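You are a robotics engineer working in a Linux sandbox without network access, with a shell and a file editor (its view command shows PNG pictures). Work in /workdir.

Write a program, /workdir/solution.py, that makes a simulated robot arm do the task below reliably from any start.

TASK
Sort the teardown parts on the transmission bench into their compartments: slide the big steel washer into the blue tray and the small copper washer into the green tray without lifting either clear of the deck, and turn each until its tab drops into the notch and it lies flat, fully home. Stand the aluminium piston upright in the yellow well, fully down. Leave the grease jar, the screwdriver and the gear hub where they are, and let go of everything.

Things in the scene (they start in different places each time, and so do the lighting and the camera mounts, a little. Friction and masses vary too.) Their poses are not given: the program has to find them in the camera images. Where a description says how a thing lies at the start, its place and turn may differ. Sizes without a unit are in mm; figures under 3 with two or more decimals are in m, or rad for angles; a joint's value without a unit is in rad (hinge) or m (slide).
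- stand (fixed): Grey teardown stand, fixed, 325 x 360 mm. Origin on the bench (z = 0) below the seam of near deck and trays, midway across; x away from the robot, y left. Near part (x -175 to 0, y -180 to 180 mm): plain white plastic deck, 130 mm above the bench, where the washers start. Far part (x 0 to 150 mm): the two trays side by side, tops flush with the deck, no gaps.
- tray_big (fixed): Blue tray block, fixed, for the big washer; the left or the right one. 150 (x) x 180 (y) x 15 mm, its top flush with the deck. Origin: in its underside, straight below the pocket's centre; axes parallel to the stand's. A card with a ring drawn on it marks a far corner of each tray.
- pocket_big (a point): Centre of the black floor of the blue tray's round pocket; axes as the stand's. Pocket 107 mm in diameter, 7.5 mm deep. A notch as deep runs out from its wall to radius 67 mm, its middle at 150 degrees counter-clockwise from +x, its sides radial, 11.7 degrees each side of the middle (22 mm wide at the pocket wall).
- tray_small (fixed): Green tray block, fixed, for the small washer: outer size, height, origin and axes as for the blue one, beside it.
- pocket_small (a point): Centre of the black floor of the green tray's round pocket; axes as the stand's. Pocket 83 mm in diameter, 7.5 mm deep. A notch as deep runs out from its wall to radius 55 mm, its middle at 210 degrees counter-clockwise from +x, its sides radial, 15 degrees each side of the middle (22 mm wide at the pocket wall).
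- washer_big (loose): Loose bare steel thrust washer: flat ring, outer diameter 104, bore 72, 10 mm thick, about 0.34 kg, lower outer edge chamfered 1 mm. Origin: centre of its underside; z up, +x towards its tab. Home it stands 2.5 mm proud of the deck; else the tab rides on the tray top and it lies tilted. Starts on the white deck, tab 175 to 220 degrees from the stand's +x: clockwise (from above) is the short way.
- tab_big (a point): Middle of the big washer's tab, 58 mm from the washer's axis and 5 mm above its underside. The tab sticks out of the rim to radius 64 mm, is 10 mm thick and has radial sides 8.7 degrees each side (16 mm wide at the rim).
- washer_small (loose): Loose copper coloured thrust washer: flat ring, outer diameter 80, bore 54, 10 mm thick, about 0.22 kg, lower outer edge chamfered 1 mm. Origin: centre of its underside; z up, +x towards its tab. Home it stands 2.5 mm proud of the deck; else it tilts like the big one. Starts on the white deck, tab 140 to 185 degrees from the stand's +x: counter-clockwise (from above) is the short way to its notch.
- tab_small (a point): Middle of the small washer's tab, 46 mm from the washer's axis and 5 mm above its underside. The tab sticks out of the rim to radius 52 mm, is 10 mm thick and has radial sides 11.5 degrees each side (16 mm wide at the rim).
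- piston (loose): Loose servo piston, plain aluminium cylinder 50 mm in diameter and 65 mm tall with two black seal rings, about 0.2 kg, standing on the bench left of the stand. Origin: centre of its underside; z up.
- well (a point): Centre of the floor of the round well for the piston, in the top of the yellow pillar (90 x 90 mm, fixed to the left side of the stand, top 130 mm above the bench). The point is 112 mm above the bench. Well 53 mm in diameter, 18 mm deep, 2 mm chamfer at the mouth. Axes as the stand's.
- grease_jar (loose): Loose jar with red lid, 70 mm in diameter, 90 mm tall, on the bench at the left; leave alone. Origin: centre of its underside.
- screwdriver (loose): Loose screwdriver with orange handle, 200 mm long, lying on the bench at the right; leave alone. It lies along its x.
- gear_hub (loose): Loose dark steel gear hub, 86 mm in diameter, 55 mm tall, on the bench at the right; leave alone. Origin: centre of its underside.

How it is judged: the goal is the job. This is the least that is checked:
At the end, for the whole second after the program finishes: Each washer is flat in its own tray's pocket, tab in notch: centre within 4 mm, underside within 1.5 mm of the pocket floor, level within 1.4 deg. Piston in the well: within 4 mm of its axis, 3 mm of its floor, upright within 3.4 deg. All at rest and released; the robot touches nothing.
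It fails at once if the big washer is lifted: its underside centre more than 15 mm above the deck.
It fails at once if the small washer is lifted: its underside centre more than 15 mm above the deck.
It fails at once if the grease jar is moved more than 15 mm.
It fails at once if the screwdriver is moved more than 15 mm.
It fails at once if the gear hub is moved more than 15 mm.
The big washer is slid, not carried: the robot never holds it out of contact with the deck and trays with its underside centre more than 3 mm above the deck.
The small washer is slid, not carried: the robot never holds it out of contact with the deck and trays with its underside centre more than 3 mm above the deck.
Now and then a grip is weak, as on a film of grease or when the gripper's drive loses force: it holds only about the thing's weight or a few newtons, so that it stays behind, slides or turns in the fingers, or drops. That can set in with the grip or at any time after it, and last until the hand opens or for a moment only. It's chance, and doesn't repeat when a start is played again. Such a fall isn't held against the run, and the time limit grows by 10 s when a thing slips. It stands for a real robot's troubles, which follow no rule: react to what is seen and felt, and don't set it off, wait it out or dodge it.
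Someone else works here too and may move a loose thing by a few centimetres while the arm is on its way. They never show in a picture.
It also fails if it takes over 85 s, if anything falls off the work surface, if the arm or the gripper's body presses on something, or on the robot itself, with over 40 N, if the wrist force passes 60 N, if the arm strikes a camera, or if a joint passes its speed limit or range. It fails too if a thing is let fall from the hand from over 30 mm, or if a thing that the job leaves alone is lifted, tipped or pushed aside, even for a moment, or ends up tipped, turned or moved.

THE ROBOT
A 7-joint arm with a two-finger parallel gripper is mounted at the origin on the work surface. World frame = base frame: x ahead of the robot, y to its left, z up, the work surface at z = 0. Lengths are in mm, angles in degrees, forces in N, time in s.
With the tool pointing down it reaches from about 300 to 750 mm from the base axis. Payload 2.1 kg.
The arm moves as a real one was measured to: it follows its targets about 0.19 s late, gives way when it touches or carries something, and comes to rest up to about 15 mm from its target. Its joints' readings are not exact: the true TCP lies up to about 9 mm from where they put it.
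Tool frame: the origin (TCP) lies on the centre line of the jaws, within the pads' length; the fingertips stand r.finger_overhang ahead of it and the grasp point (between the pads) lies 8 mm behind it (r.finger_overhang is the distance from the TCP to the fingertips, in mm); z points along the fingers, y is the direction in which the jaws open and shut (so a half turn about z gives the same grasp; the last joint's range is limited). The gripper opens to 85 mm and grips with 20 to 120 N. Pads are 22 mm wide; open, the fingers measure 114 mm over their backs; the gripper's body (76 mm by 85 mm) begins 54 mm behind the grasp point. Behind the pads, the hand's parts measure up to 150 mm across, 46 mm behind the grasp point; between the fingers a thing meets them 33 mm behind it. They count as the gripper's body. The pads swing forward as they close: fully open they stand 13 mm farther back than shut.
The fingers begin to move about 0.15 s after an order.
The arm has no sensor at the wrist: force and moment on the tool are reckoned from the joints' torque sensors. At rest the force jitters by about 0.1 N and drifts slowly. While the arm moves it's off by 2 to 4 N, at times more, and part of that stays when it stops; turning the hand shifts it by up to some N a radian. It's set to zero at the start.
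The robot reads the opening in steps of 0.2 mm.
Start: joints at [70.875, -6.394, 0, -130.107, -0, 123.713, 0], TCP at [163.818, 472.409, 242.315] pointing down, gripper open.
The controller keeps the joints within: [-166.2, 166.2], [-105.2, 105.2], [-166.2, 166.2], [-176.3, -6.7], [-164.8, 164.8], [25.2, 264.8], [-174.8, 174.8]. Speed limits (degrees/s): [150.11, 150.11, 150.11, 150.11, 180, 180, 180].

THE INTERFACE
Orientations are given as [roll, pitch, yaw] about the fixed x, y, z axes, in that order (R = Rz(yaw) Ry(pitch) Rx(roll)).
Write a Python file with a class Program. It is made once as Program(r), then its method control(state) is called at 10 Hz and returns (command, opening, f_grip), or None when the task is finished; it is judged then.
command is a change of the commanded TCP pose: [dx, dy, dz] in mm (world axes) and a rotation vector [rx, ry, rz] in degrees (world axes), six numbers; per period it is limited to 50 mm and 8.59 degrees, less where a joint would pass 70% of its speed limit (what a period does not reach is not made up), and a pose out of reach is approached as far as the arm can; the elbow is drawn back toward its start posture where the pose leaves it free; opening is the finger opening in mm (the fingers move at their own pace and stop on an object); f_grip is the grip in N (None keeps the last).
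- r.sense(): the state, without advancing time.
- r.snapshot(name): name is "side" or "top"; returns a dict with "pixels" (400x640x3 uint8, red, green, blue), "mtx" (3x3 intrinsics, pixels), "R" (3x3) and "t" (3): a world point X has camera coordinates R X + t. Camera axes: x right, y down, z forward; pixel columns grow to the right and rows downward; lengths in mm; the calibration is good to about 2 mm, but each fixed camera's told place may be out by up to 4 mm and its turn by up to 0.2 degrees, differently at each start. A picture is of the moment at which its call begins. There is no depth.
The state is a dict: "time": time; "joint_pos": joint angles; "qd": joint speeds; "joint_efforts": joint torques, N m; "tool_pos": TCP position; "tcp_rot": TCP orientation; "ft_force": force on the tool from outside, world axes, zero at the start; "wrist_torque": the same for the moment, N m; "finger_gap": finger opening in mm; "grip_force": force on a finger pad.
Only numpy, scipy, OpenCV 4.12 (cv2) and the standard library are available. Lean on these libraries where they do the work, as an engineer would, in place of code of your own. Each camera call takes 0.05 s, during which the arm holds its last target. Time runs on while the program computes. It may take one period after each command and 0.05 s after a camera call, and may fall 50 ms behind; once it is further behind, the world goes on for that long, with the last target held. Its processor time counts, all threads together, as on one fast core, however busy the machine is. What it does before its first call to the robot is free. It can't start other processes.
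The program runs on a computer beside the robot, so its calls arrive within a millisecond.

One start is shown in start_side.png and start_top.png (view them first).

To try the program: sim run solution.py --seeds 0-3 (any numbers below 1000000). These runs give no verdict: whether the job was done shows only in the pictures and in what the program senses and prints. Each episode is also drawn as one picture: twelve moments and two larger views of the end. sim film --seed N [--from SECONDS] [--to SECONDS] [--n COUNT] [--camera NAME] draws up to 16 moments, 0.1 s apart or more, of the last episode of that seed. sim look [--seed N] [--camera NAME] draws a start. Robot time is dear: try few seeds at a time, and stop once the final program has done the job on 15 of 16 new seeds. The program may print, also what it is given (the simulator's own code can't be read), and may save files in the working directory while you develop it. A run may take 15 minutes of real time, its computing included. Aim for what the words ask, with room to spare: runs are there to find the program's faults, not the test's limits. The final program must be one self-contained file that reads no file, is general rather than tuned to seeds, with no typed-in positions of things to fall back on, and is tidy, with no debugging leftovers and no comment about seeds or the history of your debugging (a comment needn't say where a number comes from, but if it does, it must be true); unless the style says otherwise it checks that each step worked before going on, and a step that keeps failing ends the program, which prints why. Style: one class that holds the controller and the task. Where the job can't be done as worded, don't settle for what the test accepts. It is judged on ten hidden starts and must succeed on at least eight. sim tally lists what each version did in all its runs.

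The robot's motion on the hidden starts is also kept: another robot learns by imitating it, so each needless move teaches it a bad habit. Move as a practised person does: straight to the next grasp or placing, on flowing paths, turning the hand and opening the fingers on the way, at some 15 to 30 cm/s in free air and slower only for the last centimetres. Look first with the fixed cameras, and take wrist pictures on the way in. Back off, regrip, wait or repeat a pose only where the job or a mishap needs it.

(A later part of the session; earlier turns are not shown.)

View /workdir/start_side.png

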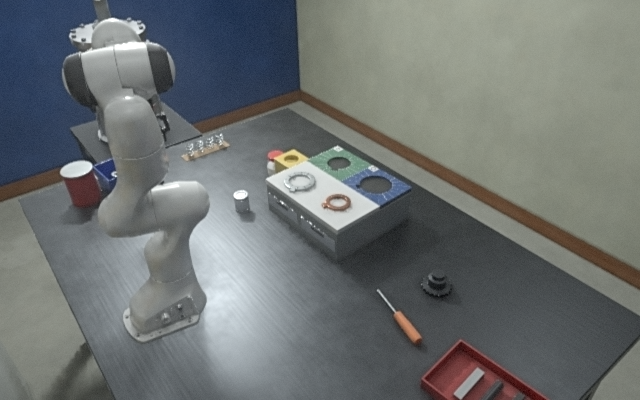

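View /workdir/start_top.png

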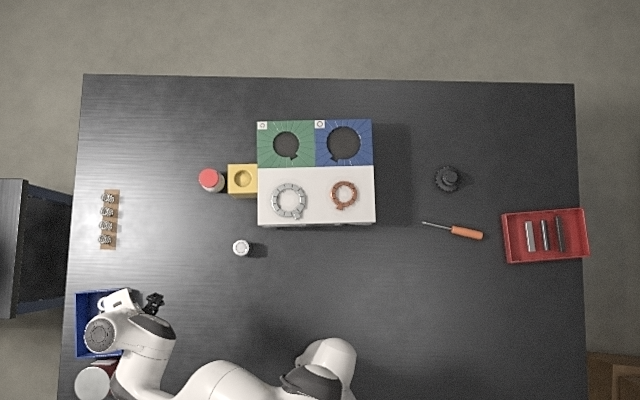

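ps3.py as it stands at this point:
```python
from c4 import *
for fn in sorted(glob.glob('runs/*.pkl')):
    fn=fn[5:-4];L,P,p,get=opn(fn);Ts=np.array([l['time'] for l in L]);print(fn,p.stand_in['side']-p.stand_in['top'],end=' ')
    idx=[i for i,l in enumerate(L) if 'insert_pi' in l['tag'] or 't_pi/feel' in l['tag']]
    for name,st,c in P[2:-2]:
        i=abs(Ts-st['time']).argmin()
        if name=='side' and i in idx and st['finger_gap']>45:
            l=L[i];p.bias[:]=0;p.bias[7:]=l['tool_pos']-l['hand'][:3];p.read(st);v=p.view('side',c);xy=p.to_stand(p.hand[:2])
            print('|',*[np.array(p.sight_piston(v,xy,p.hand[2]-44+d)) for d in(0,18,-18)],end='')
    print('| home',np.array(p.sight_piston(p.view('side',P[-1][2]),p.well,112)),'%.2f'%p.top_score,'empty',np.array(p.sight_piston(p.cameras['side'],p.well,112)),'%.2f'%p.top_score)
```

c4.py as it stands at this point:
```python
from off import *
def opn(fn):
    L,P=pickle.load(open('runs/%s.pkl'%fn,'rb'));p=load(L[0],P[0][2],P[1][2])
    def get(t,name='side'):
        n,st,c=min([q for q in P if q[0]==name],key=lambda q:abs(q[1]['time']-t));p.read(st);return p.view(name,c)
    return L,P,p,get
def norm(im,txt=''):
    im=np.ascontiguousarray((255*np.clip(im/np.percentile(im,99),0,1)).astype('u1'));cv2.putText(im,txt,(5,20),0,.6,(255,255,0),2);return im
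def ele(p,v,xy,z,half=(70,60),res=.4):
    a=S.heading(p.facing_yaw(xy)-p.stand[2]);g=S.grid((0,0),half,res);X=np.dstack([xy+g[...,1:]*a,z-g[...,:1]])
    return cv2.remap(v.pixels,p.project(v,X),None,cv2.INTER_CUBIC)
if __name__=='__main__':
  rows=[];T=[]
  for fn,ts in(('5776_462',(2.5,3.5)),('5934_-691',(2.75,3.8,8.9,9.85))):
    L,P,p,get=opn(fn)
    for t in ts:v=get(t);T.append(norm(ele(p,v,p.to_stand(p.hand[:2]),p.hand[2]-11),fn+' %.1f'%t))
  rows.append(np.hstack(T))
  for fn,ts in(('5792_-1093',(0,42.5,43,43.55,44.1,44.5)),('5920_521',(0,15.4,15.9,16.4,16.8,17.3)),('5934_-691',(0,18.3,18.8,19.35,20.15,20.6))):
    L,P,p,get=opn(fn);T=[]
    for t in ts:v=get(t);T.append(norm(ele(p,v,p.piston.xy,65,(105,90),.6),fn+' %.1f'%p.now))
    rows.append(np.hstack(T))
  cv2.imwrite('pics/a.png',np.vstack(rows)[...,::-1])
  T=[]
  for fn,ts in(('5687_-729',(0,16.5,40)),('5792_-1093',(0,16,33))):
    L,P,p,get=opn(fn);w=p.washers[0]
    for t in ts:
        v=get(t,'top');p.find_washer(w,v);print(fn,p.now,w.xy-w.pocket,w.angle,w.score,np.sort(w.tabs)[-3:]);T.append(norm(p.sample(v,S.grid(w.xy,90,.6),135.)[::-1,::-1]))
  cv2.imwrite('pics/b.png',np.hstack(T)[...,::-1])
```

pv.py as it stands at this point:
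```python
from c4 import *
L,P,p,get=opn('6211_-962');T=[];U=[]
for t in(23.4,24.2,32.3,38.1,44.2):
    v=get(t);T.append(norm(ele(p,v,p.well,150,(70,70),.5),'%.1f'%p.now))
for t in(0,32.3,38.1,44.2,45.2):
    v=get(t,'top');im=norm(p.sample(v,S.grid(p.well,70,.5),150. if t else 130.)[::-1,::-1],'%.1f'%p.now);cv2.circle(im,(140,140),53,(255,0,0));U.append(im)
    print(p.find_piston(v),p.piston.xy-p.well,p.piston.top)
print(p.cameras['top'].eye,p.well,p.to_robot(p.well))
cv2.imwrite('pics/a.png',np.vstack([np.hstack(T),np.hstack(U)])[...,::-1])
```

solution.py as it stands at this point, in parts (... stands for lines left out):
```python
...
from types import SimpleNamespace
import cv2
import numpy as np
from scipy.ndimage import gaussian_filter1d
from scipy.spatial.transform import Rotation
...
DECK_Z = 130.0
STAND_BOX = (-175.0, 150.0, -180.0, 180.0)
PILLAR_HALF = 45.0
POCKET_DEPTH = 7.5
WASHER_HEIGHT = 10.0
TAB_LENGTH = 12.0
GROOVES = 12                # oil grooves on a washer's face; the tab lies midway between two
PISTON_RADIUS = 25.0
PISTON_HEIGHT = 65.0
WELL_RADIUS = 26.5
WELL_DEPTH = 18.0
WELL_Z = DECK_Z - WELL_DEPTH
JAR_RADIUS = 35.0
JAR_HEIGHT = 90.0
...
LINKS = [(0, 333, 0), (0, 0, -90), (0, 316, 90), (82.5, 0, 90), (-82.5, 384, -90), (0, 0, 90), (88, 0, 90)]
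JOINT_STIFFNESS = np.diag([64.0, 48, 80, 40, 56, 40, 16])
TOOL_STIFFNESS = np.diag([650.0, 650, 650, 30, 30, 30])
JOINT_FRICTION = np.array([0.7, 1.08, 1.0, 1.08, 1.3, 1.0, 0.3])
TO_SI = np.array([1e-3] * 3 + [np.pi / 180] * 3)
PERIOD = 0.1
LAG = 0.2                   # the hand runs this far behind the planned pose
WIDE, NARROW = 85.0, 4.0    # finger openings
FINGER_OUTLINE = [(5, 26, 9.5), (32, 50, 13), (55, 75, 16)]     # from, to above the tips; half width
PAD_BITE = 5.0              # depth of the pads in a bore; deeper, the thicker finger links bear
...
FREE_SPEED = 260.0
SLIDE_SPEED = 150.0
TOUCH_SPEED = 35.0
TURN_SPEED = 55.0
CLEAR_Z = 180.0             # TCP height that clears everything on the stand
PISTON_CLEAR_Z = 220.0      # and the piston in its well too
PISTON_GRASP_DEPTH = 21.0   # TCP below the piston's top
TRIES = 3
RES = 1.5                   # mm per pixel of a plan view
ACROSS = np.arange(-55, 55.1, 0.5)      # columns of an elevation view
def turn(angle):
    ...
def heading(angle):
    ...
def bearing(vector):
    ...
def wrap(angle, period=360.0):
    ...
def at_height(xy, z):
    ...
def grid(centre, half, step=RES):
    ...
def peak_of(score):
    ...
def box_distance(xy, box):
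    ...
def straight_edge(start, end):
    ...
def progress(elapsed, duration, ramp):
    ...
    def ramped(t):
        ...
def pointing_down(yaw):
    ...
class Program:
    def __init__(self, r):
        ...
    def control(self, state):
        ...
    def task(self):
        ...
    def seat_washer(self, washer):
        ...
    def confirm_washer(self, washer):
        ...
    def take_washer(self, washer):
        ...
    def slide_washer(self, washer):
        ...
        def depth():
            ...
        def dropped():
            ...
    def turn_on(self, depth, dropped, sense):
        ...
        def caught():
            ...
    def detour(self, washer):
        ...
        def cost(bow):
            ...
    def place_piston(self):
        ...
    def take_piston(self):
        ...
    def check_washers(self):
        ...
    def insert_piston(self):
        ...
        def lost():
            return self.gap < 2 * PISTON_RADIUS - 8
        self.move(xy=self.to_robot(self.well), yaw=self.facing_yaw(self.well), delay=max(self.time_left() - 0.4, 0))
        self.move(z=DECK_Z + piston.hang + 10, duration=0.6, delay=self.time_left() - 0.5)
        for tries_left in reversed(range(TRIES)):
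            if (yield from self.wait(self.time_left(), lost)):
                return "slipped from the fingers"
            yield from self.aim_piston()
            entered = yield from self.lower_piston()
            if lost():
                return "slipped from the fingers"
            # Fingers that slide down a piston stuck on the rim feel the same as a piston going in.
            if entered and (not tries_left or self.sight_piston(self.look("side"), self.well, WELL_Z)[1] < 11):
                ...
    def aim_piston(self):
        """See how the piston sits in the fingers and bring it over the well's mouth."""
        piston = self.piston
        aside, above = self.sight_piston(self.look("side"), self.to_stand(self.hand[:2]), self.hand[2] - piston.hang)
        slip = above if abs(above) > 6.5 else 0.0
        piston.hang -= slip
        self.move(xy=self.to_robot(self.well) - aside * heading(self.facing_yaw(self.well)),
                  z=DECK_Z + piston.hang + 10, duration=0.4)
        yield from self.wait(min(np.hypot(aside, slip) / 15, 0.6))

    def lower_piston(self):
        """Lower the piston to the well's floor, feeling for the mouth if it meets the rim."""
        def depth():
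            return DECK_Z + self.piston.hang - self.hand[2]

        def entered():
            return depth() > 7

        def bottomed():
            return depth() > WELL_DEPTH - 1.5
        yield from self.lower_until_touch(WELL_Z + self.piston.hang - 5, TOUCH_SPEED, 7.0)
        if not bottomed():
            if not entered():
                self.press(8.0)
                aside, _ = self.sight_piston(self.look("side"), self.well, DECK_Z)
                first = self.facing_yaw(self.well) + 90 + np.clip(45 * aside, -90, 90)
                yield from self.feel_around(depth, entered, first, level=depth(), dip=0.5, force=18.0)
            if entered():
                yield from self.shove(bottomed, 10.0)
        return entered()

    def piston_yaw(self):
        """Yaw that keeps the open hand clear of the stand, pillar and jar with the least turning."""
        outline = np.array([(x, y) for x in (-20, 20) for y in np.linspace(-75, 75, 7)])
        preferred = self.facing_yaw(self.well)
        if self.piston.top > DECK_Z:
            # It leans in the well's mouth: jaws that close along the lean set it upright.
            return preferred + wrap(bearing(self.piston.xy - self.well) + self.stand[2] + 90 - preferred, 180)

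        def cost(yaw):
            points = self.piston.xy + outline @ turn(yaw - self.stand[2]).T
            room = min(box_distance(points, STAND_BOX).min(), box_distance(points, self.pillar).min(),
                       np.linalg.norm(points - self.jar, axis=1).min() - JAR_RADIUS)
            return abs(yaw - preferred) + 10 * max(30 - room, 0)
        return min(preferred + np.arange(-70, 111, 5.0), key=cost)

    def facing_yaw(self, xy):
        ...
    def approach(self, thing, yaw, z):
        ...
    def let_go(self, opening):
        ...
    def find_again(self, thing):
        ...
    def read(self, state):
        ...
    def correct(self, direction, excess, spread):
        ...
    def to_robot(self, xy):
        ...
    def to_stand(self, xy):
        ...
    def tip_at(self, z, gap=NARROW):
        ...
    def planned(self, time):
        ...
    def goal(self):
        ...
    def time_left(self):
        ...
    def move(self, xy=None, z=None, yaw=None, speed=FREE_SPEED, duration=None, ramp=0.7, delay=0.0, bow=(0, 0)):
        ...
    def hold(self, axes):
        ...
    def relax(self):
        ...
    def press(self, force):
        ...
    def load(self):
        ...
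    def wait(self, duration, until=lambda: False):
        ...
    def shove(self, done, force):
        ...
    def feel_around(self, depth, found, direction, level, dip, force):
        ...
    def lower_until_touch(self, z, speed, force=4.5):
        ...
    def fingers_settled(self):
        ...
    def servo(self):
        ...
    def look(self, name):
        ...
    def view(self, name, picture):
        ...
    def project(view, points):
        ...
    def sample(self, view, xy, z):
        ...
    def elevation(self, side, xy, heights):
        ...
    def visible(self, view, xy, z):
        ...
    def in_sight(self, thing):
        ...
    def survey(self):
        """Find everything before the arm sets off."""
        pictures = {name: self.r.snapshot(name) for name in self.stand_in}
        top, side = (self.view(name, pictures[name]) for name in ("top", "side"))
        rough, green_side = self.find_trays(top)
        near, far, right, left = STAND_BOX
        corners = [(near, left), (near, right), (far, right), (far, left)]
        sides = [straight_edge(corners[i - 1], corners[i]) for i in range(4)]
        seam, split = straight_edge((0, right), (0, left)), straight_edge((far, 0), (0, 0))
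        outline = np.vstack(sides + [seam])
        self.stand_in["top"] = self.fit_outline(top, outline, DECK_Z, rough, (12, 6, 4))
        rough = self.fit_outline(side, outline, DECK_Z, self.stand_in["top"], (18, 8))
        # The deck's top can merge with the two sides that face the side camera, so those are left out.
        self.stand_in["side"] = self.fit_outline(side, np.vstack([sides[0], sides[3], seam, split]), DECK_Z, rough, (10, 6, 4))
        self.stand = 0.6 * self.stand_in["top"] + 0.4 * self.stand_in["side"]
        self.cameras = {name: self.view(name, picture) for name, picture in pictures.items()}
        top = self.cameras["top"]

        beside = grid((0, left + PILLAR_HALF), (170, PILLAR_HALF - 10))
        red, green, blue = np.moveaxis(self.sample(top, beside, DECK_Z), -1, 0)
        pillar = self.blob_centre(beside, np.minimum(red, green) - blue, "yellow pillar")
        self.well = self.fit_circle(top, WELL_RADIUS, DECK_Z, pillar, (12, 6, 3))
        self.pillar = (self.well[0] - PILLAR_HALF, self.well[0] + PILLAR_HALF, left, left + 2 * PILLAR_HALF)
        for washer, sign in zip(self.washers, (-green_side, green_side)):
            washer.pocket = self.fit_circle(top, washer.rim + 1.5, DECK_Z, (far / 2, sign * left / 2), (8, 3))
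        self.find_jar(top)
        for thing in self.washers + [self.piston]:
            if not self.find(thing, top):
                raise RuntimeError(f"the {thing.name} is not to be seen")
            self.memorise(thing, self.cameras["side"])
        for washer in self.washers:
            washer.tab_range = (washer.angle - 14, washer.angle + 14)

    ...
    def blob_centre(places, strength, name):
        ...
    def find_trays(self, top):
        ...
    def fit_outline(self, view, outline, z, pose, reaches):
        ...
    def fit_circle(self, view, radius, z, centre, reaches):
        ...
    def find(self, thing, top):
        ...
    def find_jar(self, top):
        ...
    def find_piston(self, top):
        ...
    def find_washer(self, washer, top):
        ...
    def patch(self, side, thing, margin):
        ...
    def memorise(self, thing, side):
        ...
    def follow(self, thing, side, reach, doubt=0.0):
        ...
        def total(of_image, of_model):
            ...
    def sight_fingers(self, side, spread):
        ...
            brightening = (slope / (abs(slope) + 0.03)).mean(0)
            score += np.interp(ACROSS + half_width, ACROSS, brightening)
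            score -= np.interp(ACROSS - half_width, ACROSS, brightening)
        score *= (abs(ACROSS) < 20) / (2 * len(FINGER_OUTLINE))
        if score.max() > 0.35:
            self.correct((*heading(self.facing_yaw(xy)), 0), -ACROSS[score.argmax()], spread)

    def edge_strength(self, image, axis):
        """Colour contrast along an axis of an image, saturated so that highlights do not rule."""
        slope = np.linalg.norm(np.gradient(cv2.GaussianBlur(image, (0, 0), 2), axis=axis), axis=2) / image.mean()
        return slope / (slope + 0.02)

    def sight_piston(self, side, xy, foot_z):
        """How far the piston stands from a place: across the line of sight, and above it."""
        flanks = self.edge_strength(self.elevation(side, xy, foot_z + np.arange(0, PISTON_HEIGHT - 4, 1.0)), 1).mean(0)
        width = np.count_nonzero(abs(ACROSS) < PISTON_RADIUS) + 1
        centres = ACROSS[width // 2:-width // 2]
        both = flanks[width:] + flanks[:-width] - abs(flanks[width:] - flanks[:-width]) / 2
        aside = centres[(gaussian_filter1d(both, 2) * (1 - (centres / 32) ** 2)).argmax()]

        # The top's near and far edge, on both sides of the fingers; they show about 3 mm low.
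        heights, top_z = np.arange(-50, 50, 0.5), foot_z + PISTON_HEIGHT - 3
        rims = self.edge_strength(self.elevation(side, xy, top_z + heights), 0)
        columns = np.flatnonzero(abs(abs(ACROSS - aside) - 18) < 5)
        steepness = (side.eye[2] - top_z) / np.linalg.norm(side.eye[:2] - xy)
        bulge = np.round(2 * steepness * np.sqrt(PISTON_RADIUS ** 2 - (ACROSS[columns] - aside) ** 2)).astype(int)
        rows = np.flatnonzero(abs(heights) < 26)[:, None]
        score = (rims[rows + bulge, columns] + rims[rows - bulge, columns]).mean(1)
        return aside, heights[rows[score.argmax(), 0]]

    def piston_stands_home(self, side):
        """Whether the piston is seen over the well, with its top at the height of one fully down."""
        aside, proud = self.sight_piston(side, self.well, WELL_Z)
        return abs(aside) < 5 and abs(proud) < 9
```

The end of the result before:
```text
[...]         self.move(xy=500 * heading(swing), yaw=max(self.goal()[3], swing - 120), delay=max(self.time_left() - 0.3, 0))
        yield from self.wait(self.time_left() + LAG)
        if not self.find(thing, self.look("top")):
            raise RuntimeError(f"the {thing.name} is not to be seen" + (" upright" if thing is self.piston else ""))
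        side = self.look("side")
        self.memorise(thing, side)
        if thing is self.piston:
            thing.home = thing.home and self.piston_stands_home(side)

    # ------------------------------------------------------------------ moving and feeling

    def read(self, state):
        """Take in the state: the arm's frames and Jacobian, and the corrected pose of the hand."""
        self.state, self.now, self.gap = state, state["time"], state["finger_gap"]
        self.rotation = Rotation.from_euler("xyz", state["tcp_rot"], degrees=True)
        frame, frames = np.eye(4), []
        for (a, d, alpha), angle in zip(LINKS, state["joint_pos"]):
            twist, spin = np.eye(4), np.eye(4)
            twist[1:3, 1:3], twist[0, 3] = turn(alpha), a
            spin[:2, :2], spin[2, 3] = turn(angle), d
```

```bash
cd /workdir && python3 - <<'E'
for fn in('solution.py','sol_dev.py'):
    s=open(fn).read()
    s=s.replace('''        self.stand_in["side"] = self.fit_outline(side, np.vstack([sides[0], sides[3], seam, split]), DECK_Z, rough, (10, 6, 4))
''','''        outline = np.vstack([sides[0], sides[3], seam, split])
        self.stand_in["side"] = self.fit_outline(side, outline, DECK_Z, rough, (10, 6, 4))
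''')
    s=s.replace("# It leans in the well's mouth: jaws that close along the lean set it upright.","# It is on the pillar: close the jaws along any lean out of the well's mouth.")
    open(fn,'w').write(s)
E
python3 -m pyflakes solution.py; grep -n -i "seed\|DEV\|debug\|open(" solution.py; sim run solution.py --seeds 100-103
```

```text
seed 100: ran (26.72 s, 0.07 s of it while the program computed)
  peaks (forces smoothed over 0.04 s; joint_speed as a share of its limit): {'wrist_N': 17.68, 'joint_speed': 0.33}
  printed:
    Done: both washers and the piston are home.
seed 101: ran (24.46 s, 0.06 s of it while the program computed)
  peaks (forces smoothed over 0.04 s; joint_speed as a share of its limit): {'wrist_N': 12.1, 'joint_speed': 0.39}
  printed:
    Done: both washers and the piston are home.
seed 102: ran (24.82 s, 0.07 s of it while the program computed)
  peaks (forces smoothed over 0.04 s; joint_speed as a share of its limit): {'wrist_N': 16.95, 'joint_speed': 0.3}; upsets: ['piston was moved 26 mm at 15.4 s']
  printed:
    Done: both washers and the piston are home.
seed 103: ran (26.1 s)
  peaks (forces smoothed over 0.04 s; joint_speed as a share of its limit): {'wrist_N': 12.82, 'joint_speed': 0.47}; upsets: ['piston was moved 18 mm at 16.4 s']
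  printed:
    Done: both washers and the piston are home.
seed 100 drawn, picture: /workdir/pics/film_49_100.png
seed 101 drawn, picture: /workdir/pics/film_49_101.png
seed 102 drawn, picture: /workdir/pics/film_49_102.png
seed 103 drawn, picture: /workdir/pics/film_49_103.png
4 run
```

View /workdir/pics/film_49_100.png

```bash
cd /workdir && sim run solution.py --seeds 104-109
```

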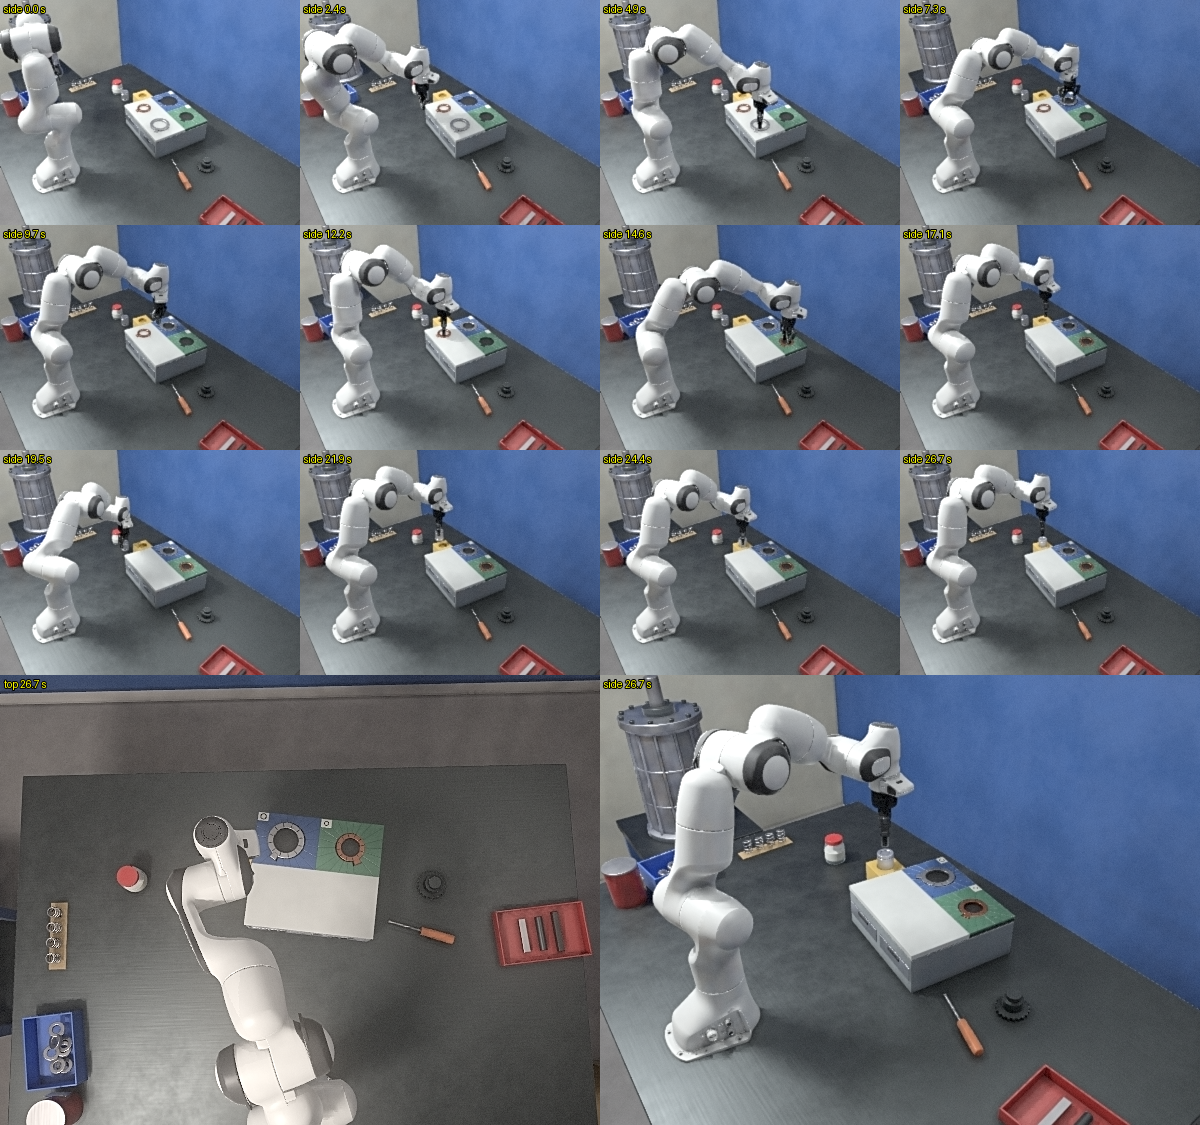

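```text
seed 104: ran (24.2 s)
  peaks (forces smoothed over 0.04 s; joint_speed as a share of its limit): {'wrist_N': 12.79, 'joint_speed': 0.33}
  printed:
    Done: both washers and the piston are home.
seed 105: ran (24.26 s, 0.06 s of it while the program computed)
  peaks (forces smoothed over 0.04 s; joint_speed as a share of its limit): {'wrist_N': 15.05, 'joint_speed': 0.31}; upsets: ['piston was moved 29 mm at 15.0 s']
  printed:
    Done: both washers and the piston are home.
seed 106: ran (25.72 s, 0.07 s of it while the program computed)
  peaks (forces smoothed over 0.04 s; joint_speed as a share of its limit): {'wrist_N': 16.68, 'joint_speed': 0.37}
  printed:
    Done: both washers and the piston are home.
seed 107: ran (33.75 s, 0.05 s of it while the program computed)
  peaks (forces smoothed over 0.04 s; joint_speed as a share of its limit): {'wrist_N': 11.7, 'joint_speed': 0.41}
  printed:
    The piston is not seen in its well.
    Done: both washers and the piston are home.
seed 108: ran (26.25 s)
  peaks (forces smoothed over 0.04 s; joint_speed as a share of its limit): {'wrist_N': 12.38, 'joint_speed': 0.46}; upsets: ['piston was moved 27 mm at 16.7 s']
  printed:
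    Done: both washers and the piston are home.
seed 109: ran (25.0 s)
  peaks (forces smoothed over 0.04 s; joint_speed as a share of its limit): {'wrist_N': 14.71, 'joint_speed': 0.41}
  printed:
    Done: both washers and the piston are home.
seed 104 drawn, picture: /workdir/pics/film_55_104.png
seed 105 drawn, picture: /workdir/pics/film_55_105.png
seed 106 drawn, picture: /workdir/pics/film_55_106.png
seed 107 drawn, picture: /workdir/pics/film_55_107.png
seed 108 drawn, picture: /workdir/pics/film_55_108.png
seed 109 drawn, picture: /workdir/pics/film_55_109.png
6 run
```

View /workdir/pics/film_55_107.png

```bash
cd /workdir && sim film --seed 107 --from 21 --to 33 --n 16 --camera side
```

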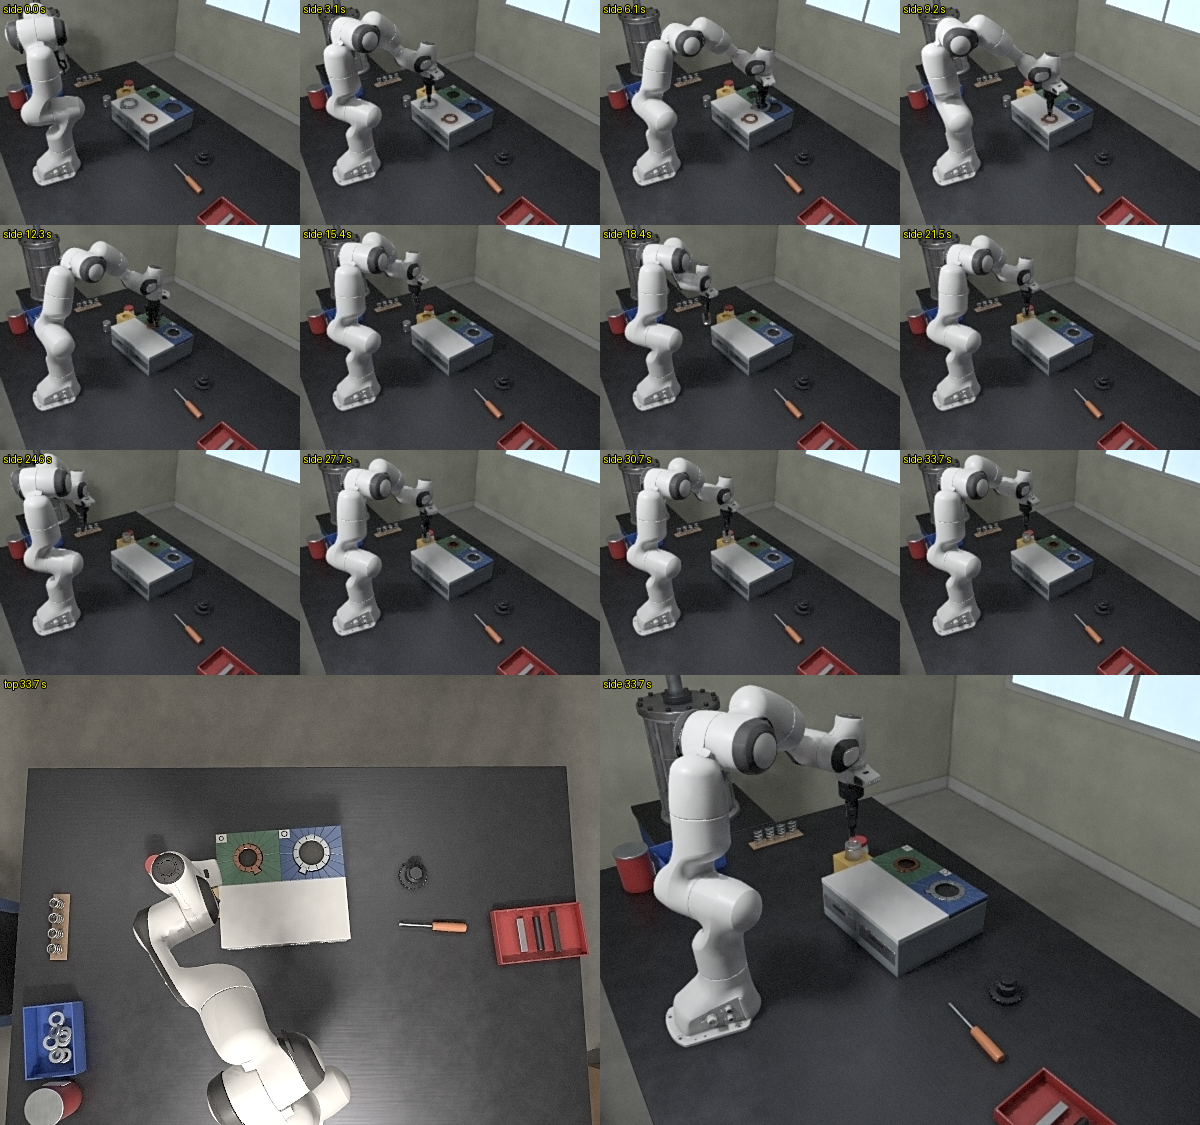

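```text
picture: /workdir/pics/part_3_107.png
```

```bash
cd /workdir && cat sol_dev.py wrap.txt > dev.py; sim run dev.py --seeds 107 | tail -22
```

```text
seed 107: ran (23.9 s, 0.1 s of it while the program computed)
  peaks (forces smoothed over 0.04 s; joint_speed as a share of its limit): {'wrist_N': 11.38, 'joint_speed': 0.41}
  printed:
    fingers -3.5 0.74 2.5
    fingers -1.5 0.75 3.55
    big washer offset [ 4.  -1.6 -0.7] gap 57.3 e 2.2 score 0.96
    arrive [ 0.4 -3.9] 8.3 6.95
    seat [ 1.5 -3.9] drop 8.6 yaw -0.1 t 7.2
    fingers 1.0 0.74 9.9
    small washer offset [ 2.3 -3.  -0.7] gap 38.3 e 0.4 score 0.96
    arrive [1.3 3.2] 8.3 13.4
    seat [1.6 3.1] drop 8.1 yaw 0.0 t 13.6
    big washer seen [ 1.4 -0.5] 0.7 True 4.4
    small washer seen [-0.4  0.8] -0.3 True 3.7
    piston gap 48.6 62 [1.6 0.5] True 0.99
    held -2.5 0.0
    piston depth 18.5 [1.  1.2] 21.3
    home? aside 0.0 proud -1.5 1.2048063
    Done: both washers and the piston are home.
    runs/5610_409.pkl
seed 107 drawn, picture: /workdir/pics/film_56_107.png
1 run
```

```bash
cd /workdir && cat > hv.py <<'E'
from c4 import *
A=S.ACROSS;T=[]
def prof(p,side,xy,foot,aside):
    heights,top_z=np.arange(-50,50,.5),foot+62
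    rims=p.edge_strength(p.elevation(side,xy,top_z+heights),0);columns=np.flatnonzero(abs(abs(A-aside)-18)<5)
    st=(side.eye[2]-top_z)/np.linalg.norm(side.eye[:2]-xy);b=np.round(2*st*np.sqrt(625-(A[columns]-aside)**2)).astype(int)
    rows=np.flatnonzero(abs(heights)<26)[:,None];return heights[rows[:,0]],(rims[rows+b,columns]+rims[rows-b,columns]).mean(1)
for fn in sorted(glob.glob('runs/*.pkl')):
    fn=fn[5:-4]
    if fn in('6211_-962','5792_-1093','5934_-691'):continue
    L,P,p,get=opn(fn);v=p.view('side',P[-1][2]);a,h=p.sight_piston(v,p.well,112);H,s=prof(p,v,p.well,112,a)
    m=lambda lo,hi:s[(H>=lo)&(H<=hi)].max()
    print(fn,a,h,'home %.2f low %.2f high %.2f'%(m(-5,6),m(-26,-9),m(9,26)))
    T.append(norm(ele(p,v,p.well,155,(60,55),.6),fn[:8]))
T+=[0*T[0]]*(-len(T)%7)
cv2.imwrite('pics/a.png',np.vstack([np.hstack(T[i:i+7]) for i in range(0,len(T),7)])[...,::-1])
E
python3 hv.py
```

View /workdir/pics/a.png

```text
5548_602 -0.5 0.0 home 1.33 low 1.10 high 1.01
5569_-1104 -0.5 -1.0 home 1.38 low 0.98 high 1.00
5610_409 0.5 -1.5 home 1.21 low 1.00 high 1.19
5621_-600 -1.0 -0.5 home 1.33 low 0.88 high 0.89
5687_-729 -1.0 -0.5 home 1.39 low 1.24 high 0.97
5699_-332 -0.5 1.0 home 1.37 low 0.97 high 0.87
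5761_-484 -0.5 -1.5 home 1.31 low 1.13 high 1.08
5776_462 -2.0 4.0 home 1.12 low 0.76 high 1.00
5909_-1437 0.5 1.0 home 1.56 low 1.20 high 0.98
5920_521 -0.5 0.5 home 1.56 low 1.05 high 0.95
5922_-1343 -2.0 -0.5 home 1.38 low 0.89 high 0.99
5934_-963 1.0 3.0 home 1.32 low 1.14 high 0.90
5972_-729 0.0 5.5 home 1.51 low 1.03 high 1.15
5978_-771 -2.0 0.0 home 1.64 low 1.21 high 0.86
6050_-898 1.0 -0.5 home 1.56 low 1.21 high 1.10
6105_993 2.0 -0.5 home 1.35 low 0.95 high 1.02
6149_-664 -0.5 1.0 home 1.68 low 0.96 high 0.82
6177_-28 -1.0 1.0 home 1.61 low 1.14 high 0.93
6183_-484 -0.5 0.5 home 1.50 low 1.26 high 0.97
6227_-964 -2.5 1.5 home 1.30 low 0.90 high 1.02
6286_42 1.0 0.0 home 1.49 low 1.35 high 1.01
```

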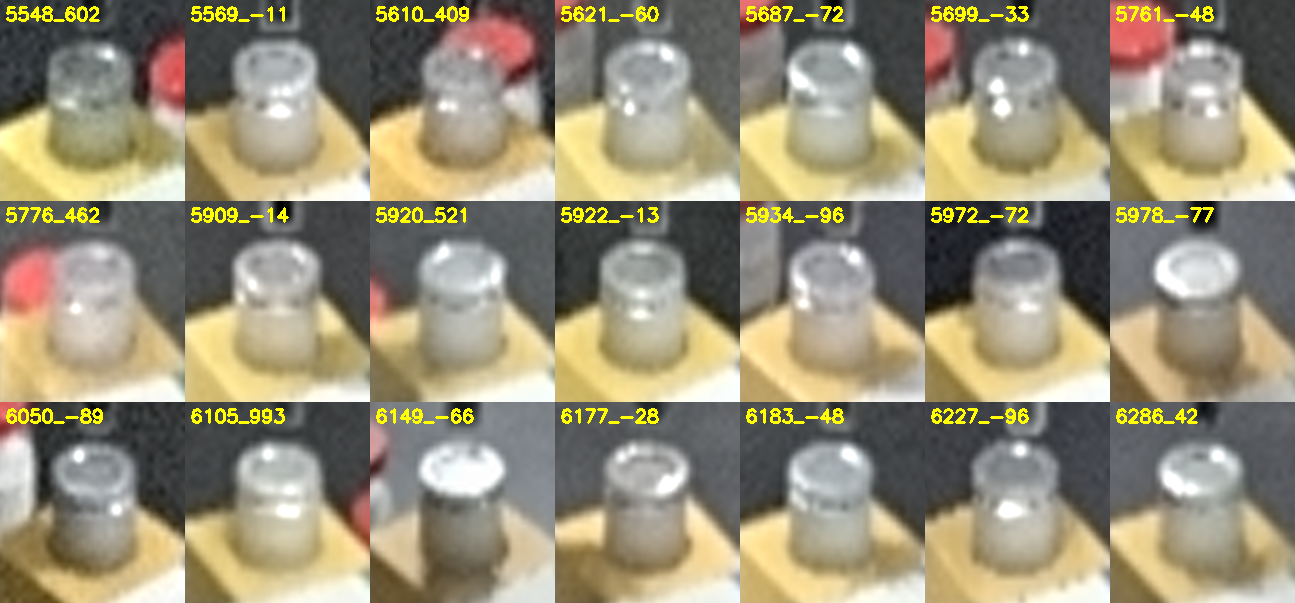

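```bash
cd /workdir && cat > hv2.py <<'E'
from c4 import *
from scipy.ndimage import gaussian_filter1d as G
A=S.ACROSS
def es(p,side,xy,hs,axis,k):
    im,bg=p.elevation(side,xy,hs),p.elevation(p.cameras['side'],xy,hs)
    e=p.edge_strength(im,axis)
    return np.minimum(e,p.edge_strength(im-bg+bg.mean(),axis)) if k else e
def prof(p,side,xy,foot,k):
    fl=es(p,side,xy,foot+np.arange(0,61,1.),1,k).mean(0);c=A[50:-50];both=fl[100:]+fl[:-100]-abs(fl[100:]-fl[:-100])/2
    sa=G(both,2)*(1-(c/32)**2);aside=c[sa.argmax()];ma=1-sa[abs(c-aside)>6].max()/sa.max()
    heights,top_z=np.arange(-50,50,.5),foot+62
    rims=es(p,side,xy,top_z+heights,0,k);columns=np.flatnonzero(abs(abs(A-aside)-18)<5)
    st=(side.eye[2]-top_z)/np.linalg.norm(side.eye[:2]-xy);b=np.round(2*st*np.sqrt(625-(A[columns]-aside)**2)).astype(int)
    rows=np.flatnonzero(abs(heights)<26)[:,None];H,s=heights[rows[:,0]],(rims[rows+b,columns]+rims[rows-b,columns]).mean(1)
    m=lambda lo,hi:s[(H>=lo)&(H<=hi)].max()
    return '%4.1f(%2.0f) %5.1f %.2f %.2f %.2f'%(aside,100*ma,H[s.argmax()],m(-26,-9),m(-5,6),m(9,26))
for fn in sorted(glob.glob('runs/*.pkl')):
    fn=fn[5:-4];L,P,p,get=opn(fn);v=p.view('side',P[-1][2]);Ts=np.array([l['time'] for l in L])
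    print(fn[:4],'home',prof(p,v,p.well,112,0),'|',prof(p,v,p.well,112,1),end='')
    for name,st,c in P[2:-2]:
        i=abs(Ts-st['time']).argmin();l=L[i]
        if name=='side' and 45<st['finger_gap']<52 and l['hand'][2]>179:
            p.bias[:]=0;p.bias[7:]=l['tool_pos']-l['hand'][:3];p.read(st);v=p.view('side',c);xy=p.to_stand(p.hand[:2])
            print('  held',prof(p,v,xy,p.hand[2]-44,0),'|',prof(p,v,xy,p.hand[2]-44,1),end='');break
    print()
E
python3 hv2.py
```

```text
5548 home -0.5(26)   0.0 1.10 1.33 1.01 | -1.0(33)   0.0 1.03 1.32 0.96  held -3.0(30)  -0.5 1.37 1.46 1.21 | -3.0(37)  -1.0 1.31 1.37 1.14
5569 home -0.5(30)  -1.0 0.98 1.38 1.00 | -0.5(41)  -1.0 0.89 1.34 0.95  held -2.5(46)   2.0 0.88 1.40 1.14 | -2.5(58)   2.0 0.85 1.37 0.98
5610 home  0.5(34)  -1.5 1.00 1.21 1.19 |  0.0(34)  -2.0 0.96 1.20 0.99  held -2.5(25)  -1.5 1.14 1.36 1.28 | -3.0(41)  -4.5 1.07 1.24 1.19
5621 home -1.0(27)  -0.5 0.88 1.33 0.89 | -1.0(29)  -1.0 0.82 1.31 0.85  held -3.0(35)   0.5 1.11 1.24 0.96 | -3.0(45)   0.5 1.09 1.15 0.87
5687 home -1.0(35)  -0.5 1.24 1.39 0.97 | -1.0(51)  -0.5 1.18 1.38 0.92  held -3.0(34)  -1.5 1.20 1.66 1.10 | -3.0(48)  -1.5 1.13 1.65 1.04
5699 home -0.5(25)   1.0 0.97 1.37 0.87 | -1.0(30)   2.0 0.92 1.35 0.82  held -2.5(18)   3.5 1.22 1.46 0.98 | -3.0(30)   3.5 1.10 1.35 0.93
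5761 home -0.5(38)  -1.5 1.13 1.31 1.08 | -1.0(42)   2.5 1.03 1.16 0.90  held -2.5(38)   2.0 0.95 1.28 1.03 | -2.5(47)   2.5 0.88 1.16 0.86
5776 home -2.0(13)   4.0 0.76 1.12 1.00 | -1.5(18)   4.0 0.72 1.01 0.87  held -3.0(38)   3.0 0.86 1.10 0.94 | -3.0(36)  -1.0 0.85 1.04 0.86
5792 home  2.0(24) -23.5 1.61 1.43 1.19 |  3.0(16)   6.5 0.99 1.24 1.15
5909 home  0.5(36)   1.0 1.20 1.56 0.98 | -0.5(46)   1.0 1.14 1.54 0.94  held -1.5(49)  -2.0 1.32 1.63 1.23 | -1.5(62)  -2.0 1.29 1.62 1.18
5920 home -0.5(42)   0.5 1.05 1.56 0.95 | -0.5(53)   0.5 1.02 1.51 0.95  held  7.0(39)  -1.0 1.06 1.31 0.87 |  7.0(47)  -1.0 1.04 1.31 0.81
5922 home -2.0(41)  -0.5 0.89 1.38 0.99 | -4.5(31)   2.5 0.84 1.39 0.91  held -5.0(44)   0.0 1.24 1.58 1.08 | -5.0(43)   0.5 1.22 1.55 0.97
5934 home -0.5(32) -23.5 1.47 1.05 0.62 | -3.0( 3)  16.0 0.44 0.46 0.49
5934 home  1.0(41)   3.0 1.14 1.32 0.90 |  0.5(51)   3.0 1.08 1.29 0.87  held -2.0(38)  -2.5 1.14 1.37 0.84 | -2.5(44)  -2.5 1.07 1.36 0.75
5972 home  0.0(40)   5.5 1.03 1.51 1.15 |  0.0(39)   5.0 0.96 1.48 1.08  held -4.0(44)   1.0 1.36 1.55 1.12 | -4.0(52)   1.0 1.22 1.52 1.09
5978 home -2.0(42)   0.0 1.21 1.64 0.86 | -2.0(53)   0.0 1.10 1.63 0.81  held -2.5(35)  -1.0 1.08 1.35 1.07 | -2.0(46)  -1.0 1.04 1.27 1.03
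6050 home  1.0(25)  -0.5 1.21 1.56 1.10 |  1.0(36)   0.0 1.16 1.54 1.04  held -4.0(36)   1.0 1.20 1.54 1.26 | -3.5(41)   1.5 1.17 1.48 1.19
6105 home  2.0(32)  -0.5 0.95 1.35 1.02 |  1.5(26)  -0.5 0.88 1.33 0.95  held -2.5(46)  -2.5 1.01 1.31 1.10 | -2.5(56)  -2.0 0.92 1.27 1.04
6149 home -0.5(51)   1.0 0.96 1.68 0.82 | -1.0(59)   1.0 0.95 1.67 0.76  held -2.0(29)  -2.5 1.17 1.72 1.12 | -2.5(57)  -2.5 1.12 1.70 1.07
6177 home -1.0(41)   1.0 1.14 1.61 0.93 | -1.0(51)   1.0 1.08 1.59 0.88  held -2.0(38)  -1.5 1.08 1.49 1.01 | -2.0(51)  -1.5 1.00 1.46 0.94
6183 home -0.5(43)   0.5 1.26 1.50 0.97 | -0.5(51)   0.5 1.22 1.48 0.90  held -3.0(41)  -1.5 1.25 1.56 1.03 | -3.0(51)  -1.5 1.20 1.52 0.94
6211 home  1.0(24)  -3.0 1.14 1.18 0.99 |  2.0(13)  -3.0 1.10 1.13 0.95  held -3.5(39)   3.0 1.00 1.39 0.96 | -3.5(41)  -1.0 0.97 1.36 0.89
6227 home -2.5(29)   1.5 0.90 1.30 1.02 | -2.5(28)   1.5 0.87 1.26 0.96  held -3.5(38)   4.0 1.00 1.29 0.89 | -4.0(41)   5.0 0.95 1.12 0.81
6286 home  1.0(38)   0.0 1.35 1.49 1.01 |  0.5(49)   0.0 1.25 1.52 0.88  held -1.0(40)   0.0 1.00 1.27 1.08 | -1.0(50)   0.5 0.99 1.25 1.04
```

```bash
cd /workdir && python3 - <<'E'
s=open('sol_dev.py').read()
def rep(a,b):
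    global s
    assert s.count(a)==1,a
    s=s.replace(a,b)
def between(a,b,new):
    global s
    i=s.index(a);j=s.index(b,i) if b else len(s);s=s[:i]+new+s[j:]
between("    def edge_strength","        width = np.count_nonzero",'''    def new_edges(self, side, xy, heights, axis):
        """Contrast along an axis of an elevation view that was not there at the start; highlights saturate."""
        image, start = (self.elevation(view, xy, heights) for view in (side, self.cameras["side"]))
        slope = np.minimum(*(np.linalg.norm(np.gradient(cv2.GaussianBlur(picture, (0, 0), 2), axis=axis), axis=2)
                             for picture in (image, image - start))) / image.mean()
        return slope / (slope + 0.02)

    def sight_piston(self, side, xy, foot_z):
        """Whether the piston is seen near a place, how far across the line of sight, and how far above it."""
        flanks = self.new_edges(side, xy, foot_z + np.arange(0, PISTON_HEIGHT - 4, 1.0), 1).mean(0)
''')
rep("rims = self.edge_strength(self.elevation(side, xy, top_z + heights), 0)","rims = self.new_edges(side, xy, top_z + heights, 0)")
between("        rows = np.flatnonzero(abs(heights) < 26)",None,'''        rows = np.flatnonzero(abs(heights) < 26)
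        score = (rims[rows[:, None] + bulge, columns] + rims[rows[:, None] - bulge, columns]).mean(1)
        score *= 1 - (heights[rows] / 55) ** 2
        print('sight', aside, heights[rows[score.argmax()]], '%.2f' % score.max())  # DEV
        return SimpleNamespace(seen=score.max() > 0.75, aside=aside, above=heights[rows[score.argmax()]])

    def piston_stands_home(self, side):
        """Whether the piston is seen over the well, with its top at the height of one fully down."""
        sight = self.sight_piston(side, self.well, WELL_Z)
        return sight.seen and abs(sight.aside) < 7 and abs(sight.above) < 9
''')
rep('self.sight_piston(self.look("side"), self.well, WELL_Z)[1] < 11','self.sight_piston(self.look("side"), self.well, WELL_Z).above < 11')
between("        aside, above = self.sight_piston(","    def lower_piston",'''        sight = self.sight_piston(self.look("side"), self.to_stand(self.hand[:2]), self.hand[2] - piston.hang)
        slip = sight.above if sight.seen and abs(sight.above) > 6.5 else 0.0
        piston.hang -= slip
        self.move(xy=self.to_robot(self.well) - sight.aside * heading(self.facing_yaw(self.well)),
                  z=DECK_Z + piston.hang + 10, duration=0.4)
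        yield from self.wait(min(np.hypot(sight.aside, slip) / 15, 0.6))

''')
rep('aside, _ = self.sight_piston(self.look("side"), self.well, DECK_Z)','aside = self.sight_piston(self.look("side"), self.well, DECK_Z).aside')
open('sol_dev.py','w').write(s)
E
sed '/# DEV/d' sol_dev.py > solution.py; python3 -m pyflakes solution.py; awk 'length>120' solution.py
cat > hv3.py <<'E'
from c4 import *
f=lambda s:'%d %4.1f %5.1f'%(s.seen,s.aside,s.above)
for fn in sorted(glob.glob('runs/*.pkl')):
    fn=fn[5:-4];L,P,p,get=opn(fn);v=p.view('side',P[-1][2]);Ts=np.array([l['time'] for l in L])
    print(fn[:4],'home',f(p.sight_piston(v,p.well,112)),'| empty',f(p.sight_piston(get(10),p.well,112)),end='')
    for name,st,c in P[2:-2]:
        i=abs(Ts-st['time']).argmin();l=L[i]
        if name=='side' and 45<st['finger_gap']<52 and st['grip_force']>50:
            p.bias[:]=0;p.bias[7:]=l['tool_pos']-l['hand'][:3];p.read(st);v=p.view('side',c);xy=p.to_stand(p.hand[:2])
            if l['hand'][2]>179:print(' | held',*[f(p.sight_piston(v,xy,p.hand[2]-44+d))+',' for d in(0,14,-18)],end='')
            elif l['hand'][2]<162:print(' | down',f(p.sight_piston(v,p.well,112)),end='')
    print()
E
python3 hv3.py
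```

```text
5548 home 1 -1.0   0.0 | empty 1 -1.5   5.0 | held 1 -3.0  -1.0, 1 -3.5 -14.5, 1 -3.5   4.0,
5569 home 1 -0.5  -0.5 | empty 1  9.0 -11.0 | held 1 -2.5   2.0, 1 -2.5 -11.5, 1 -3.0  20.0, | down 1 -1.5  -2.0
5610 home 1  0.0  -2.0 | empty 1 12.0  -8.5 | held 1 -3.0  -4.5, 1 -3.0   0.0, 1 -3.5  12.5, | down 1  0.5  -0.5
5621 home 1 -1.0  -1.0 | empty 0 -1.0 -21.0 | held 1 -3.0   0.5, 1 -3.0 -13.5, 1 -3.5   3.5,
5687 home 1 -1.0  -0.5 | empty 1 13.0 -20.0 | held 1 -3.0  -1.5, 1 -3.0 -15.5, 1 -3.0  16.0,
5699 home 1 -1.0   2.0 | empty 1 -1.5 -25.0 | held 1 -3.0   3.5, 1 -3.0 -10.5, 1 -3.0  21.0, | down 1 -1.5  -1.0
5761 home 1 -1.0   2.5 | empty 1 14.5 -25.0 | held 1 -2.5   2.0, 1 -2.5 -11.5, 1 -2.5  14.5, | down 1 -1.0  -3.0
5776 home 1 -1.5   4.0 | empty 1  0.0 -23.0 | held 1 -3.0  -1.0, 1 -3.5 -10.5, 1 -0.5  17.5,
5792 home 1  3.0   6.5 | empty 1 -2.0  -5.0
5909 home 1 -0.5   1.0 | empty 1  2.0   8.5 | held 1 -1.5  -2.0, 1 -2.0 -16.0, 1 -2.0  15.5,
5920 home 1 -0.5   0.0 | empty 0  3.5  -8.0 | held 1  7.0  -1.0, 1  7.0 -10.5, 1  7.5  16.5,
5922 home 1 -4.5   2.5 | empty 1  1.0 -23.0 | held 1 -5.0   0.5, 1 -4.5 -13.0, 1 -5.5  18.0, | down 1 -2.5   1.0
5934 home 0 -3.0   7.5 | empty 0 -1.5  -2.0
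5934 home 1  0.5   3.0 | empty 0 -4.5 -20.0 | held 1 -2.5  -2.5, 1 -2.5 -16.5, 1 -2.5  15.5,
5972 home 1  0.0   5.0 | empty 1 -0.5 -10.0 | held 1 -4.0   1.0, 1 -4.0 -13.0, 1 -4.0  18.5, | down 1  0.0   2.0
5978 home 1 -2.0   0.0 | empty 1  3.0   8.0 | held 1 -2.0  -1.0, 1 -2.5 -13.5, 1 -3.0  16.5,
6050 home 1  1.0   0.0 | empty 0  1.5   1.5 | held 1 -3.5   1.5, 1 -3.0 -12.5, 1 -4.0  16.5,
6105 home 1  1.5  -0.5 | empty 1 -2.5  -6.0 | held 1 -2.5  -2.0, 1 -2.5 -16.0, 1 -3.5  15.5,
6149 home 1 -1.0   1.0 | empty 0 -6.5   6.0 | held 1 -2.5  -2.5, 1 -2.0 -16.0, 1 -2.5  15.5,
6177 home 1 -1.0   1.0 | empty 1 -3.0 -11.5 | held 1 -2.0  -1.5, 1 -1.5 -15.0, 1 -2.0  16.0, | down 1 -1.0  -0.5
6183 home 1 -0.5   0.5 | empty 0  2.0   3.5 | held 1 -3.0  -1.5, 1 -2.5 -15.0, 1 -3.0  16.5, | down 1 -0.5   0.0
6211 home 1  2.0  -3.0 | empty 1  1.5 -20.0 | held 1 -3.5  -1.0, 1 -3.5 -11.0, 1 -4.5  17.0,
6227 home 1 -2.5   1.5 | empty 0  1.5 -23.5 | held 1 -4.0   5.0, 1 -4.0  -9.0, 1 -5.0  19.5, | down 1 -1.0  -0.5
6286 home 1  0.5   0.0 | empty 1  7.5 -19.0 | held 1 -1.0   0.5, 1 -1.5 -13.5, 1 -1.0  18.5,
```

```bash
cd /workdir && sed -i 's|(heights\[rows\] / 55)|(heights[rows] / 80)|; s|seen=score.max() > 0.75|seen=score.max() > 0.88|' sol_dev.py && sed '/# DEV/d' sol_dev.py > solution.py && python3 hv3.py && sim run solution.py --seeds 200-203
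```

```text
5548 home 1 -1.0   0.0 | empty 1 -1.5 -21.5 | held 1 -3.0  -1.0, 1 -3.5 -14.5, 1 -3.5  17.5,
5569 home 1 -0.5  -0.5 | empty 1  9.0 -11.5 | held 1 -2.5   2.0, 1 -2.5 -11.5, 1 -3.0  20.0, | down 1 -1.5  -2.0
5610 home 1  0.0  -2.0 | empty 1 12.0  -9.0 | held 1 -3.0  -4.5, 1 -3.0 -15.0, 1 -3.5  17.0, | down 1  0.5  -0.5
5621 home 1 -1.0  -1.0 | empty 0 -1.0 -21.0 | held 1 -3.0   0.5, 1 -3.0 -13.5, 1 -3.5  18.5,
5687 home 1 -1.0  -0.5 | empty 1 13.0 -21.0 | held 1 -3.0  -1.5, 1 -3.0 -15.5, 1 -3.0  16.5,
5699 home 1 -1.0   2.0 | empty 1 -1.5 -25.0 | held 1 -3.0   3.5, 1 -3.0 -10.5, 1 -3.0  21.5, | down 1 -1.5  -1.0
5761 home 1 -1.0   2.5 | empty 1 14.5 -25.5 | held 1 -2.5   2.0, 1 -2.5 -12.0, 1 -2.5  14.5, | down 1 -1.0  -3.0
5776 home 1 -1.5   4.0 | empty 1  0.0 -23.0 | held 1 -3.0  -1.0, 1 -3.5 -10.5, 1 -0.5  23.5,
5792 home 1  3.0   6.5 | empty 1 -2.0  -5.0
5909 home 1 -0.5   1.0 | empty 1  2.0   8.5 | held 1 -1.5  -2.0, 1 -2.0 -16.5, 1 -2.0  16.0,
5920 home 1 -0.5   0.5 | empty 0  3.5  -8.5 | held 1  7.0  -1.0, 1  7.0 -10.5, 1  7.5  16.5,
5922 home 1 -4.5   2.5 | empty 0  1.0 -23.0 | held 1 -5.0   0.5, 1 -4.5 -13.5, 1 -5.5  18.0, | down 1 -2.5   1.0
5934 home 0 -3.0   7.5 | empty 0 -1.5 -19.5
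5934 home 1  0.5   3.0 | empty 0 -4.5 -22.0 | held 1 -2.5  -2.5, 1 -2.5 -16.5, 1 -2.5  15.5,
5972 home 1  0.0   5.0 | empty 1 -0.5 -10.5 | held 1 -4.0   1.0, 1 -4.0 -13.0, 1 -4.0  18.5, | down 1  0.0   2.0
5978 home 1 -2.0   0.0 | empty 1  3.0   8.0 | held 1 -2.0  -1.0, 1 -2.5 -13.5, 1 -3.0  16.5,
6050 home 1  1.0   0.0 | empty 0  1.5 -21.0 | held 1 -3.5   1.5, 1 -3.0 -15.0, 1 -4.0  16.5,
6105 home 1  1.5  -0.5 | empty 1 -2.5  -7.0 | held 1 -2.5  -2.0, 1 -2.5 -16.0, 1 -3.5  15.5,
6149 home 1 -1.0   1.0 | empty 0 -6.5   6.0 | held 1 -2.5  -2.5, 1 -2.0 -16.0, 1 -2.5  15.5,
6177 home 1 -1.0   1.0 | empty 1 -3.0 -11.5 | held 1 -2.0  -1.5, 1 -1.5 -15.0, 1 -2.0  16.5, | down 1 -1.0  -0.5
6183 home 1 -0.5   0.5 | empty 0  2.0   3.5 | held 1 -3.0  -1.5, 1 -2.5 -15.0, 1 -3.0  16.5, | down 1 -0.5   0.0
6211 home 1  2.0  -3.0 | empty 1  1.5 -20.0 | held 1 -3.5  -1.0, 1 -3.5 -11.5, 1 -4.5  18.5,
6227 home 1 -2.5   1.5 | empty 0  1.5 -25.5 | held 1 -4.0   5.0, 1 -4.0  -9.0, 1 -5.0  19.5, | down 1 -1.0  -0.5
6286 home 1  0.5   0.0 | empty 1  7.5 -19.0 | held 1 -1.0   0.5, 1 -1.5 -13.5, 1 -1.0  18.5,
seed 200: ran (24.46 s, 0.06 s of it while the program computed)
  peaks (forces smoothed over 0.04 s; joint_speed as a share of its limit): {'wrist_N': 15.43, 'joint_speed': 0.35}
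  printed:
    Done: both washers and the piston are home.
seed 201: ran (25.7 s)
  peaks (forces smoothed over 0.04 s; joint_speed as a share of its limit): {'wrist_N': 15.62, 'joint_speed': 0.4}
  printed:
    Done: both washers and the piston are home.
seed 202: ran (23.8 s)
  peaks (forces smoothed over 0.04 s; joint_speed as a share of its limit): {'wrist_N': 12.34, 'joint_speed': 0.45}
  printed:
    Done: both washers and the piston are home.
seed 203: ran (26.8 s)
  peaks (forces smoothed over 0.04 s; joint_speed as a share of its limit): {'wrist_N': 15.88, 'joint_speed': 0.29}; upsets: ['piston was moved 23 mm at 16.7 s']
  printed:
    Done: both washers and the piston are home.
seed 200 drawn, picture: /workdir/pics/film_60_200.png
seed 201 drawn, picture: /workdir/pics/film_60_201.png
seed 202 drawn, picture: /workdir/pics/film_60_202.png
seed 203 drawn, picture: /workdir/pics/film_60_203.png
4 run
```

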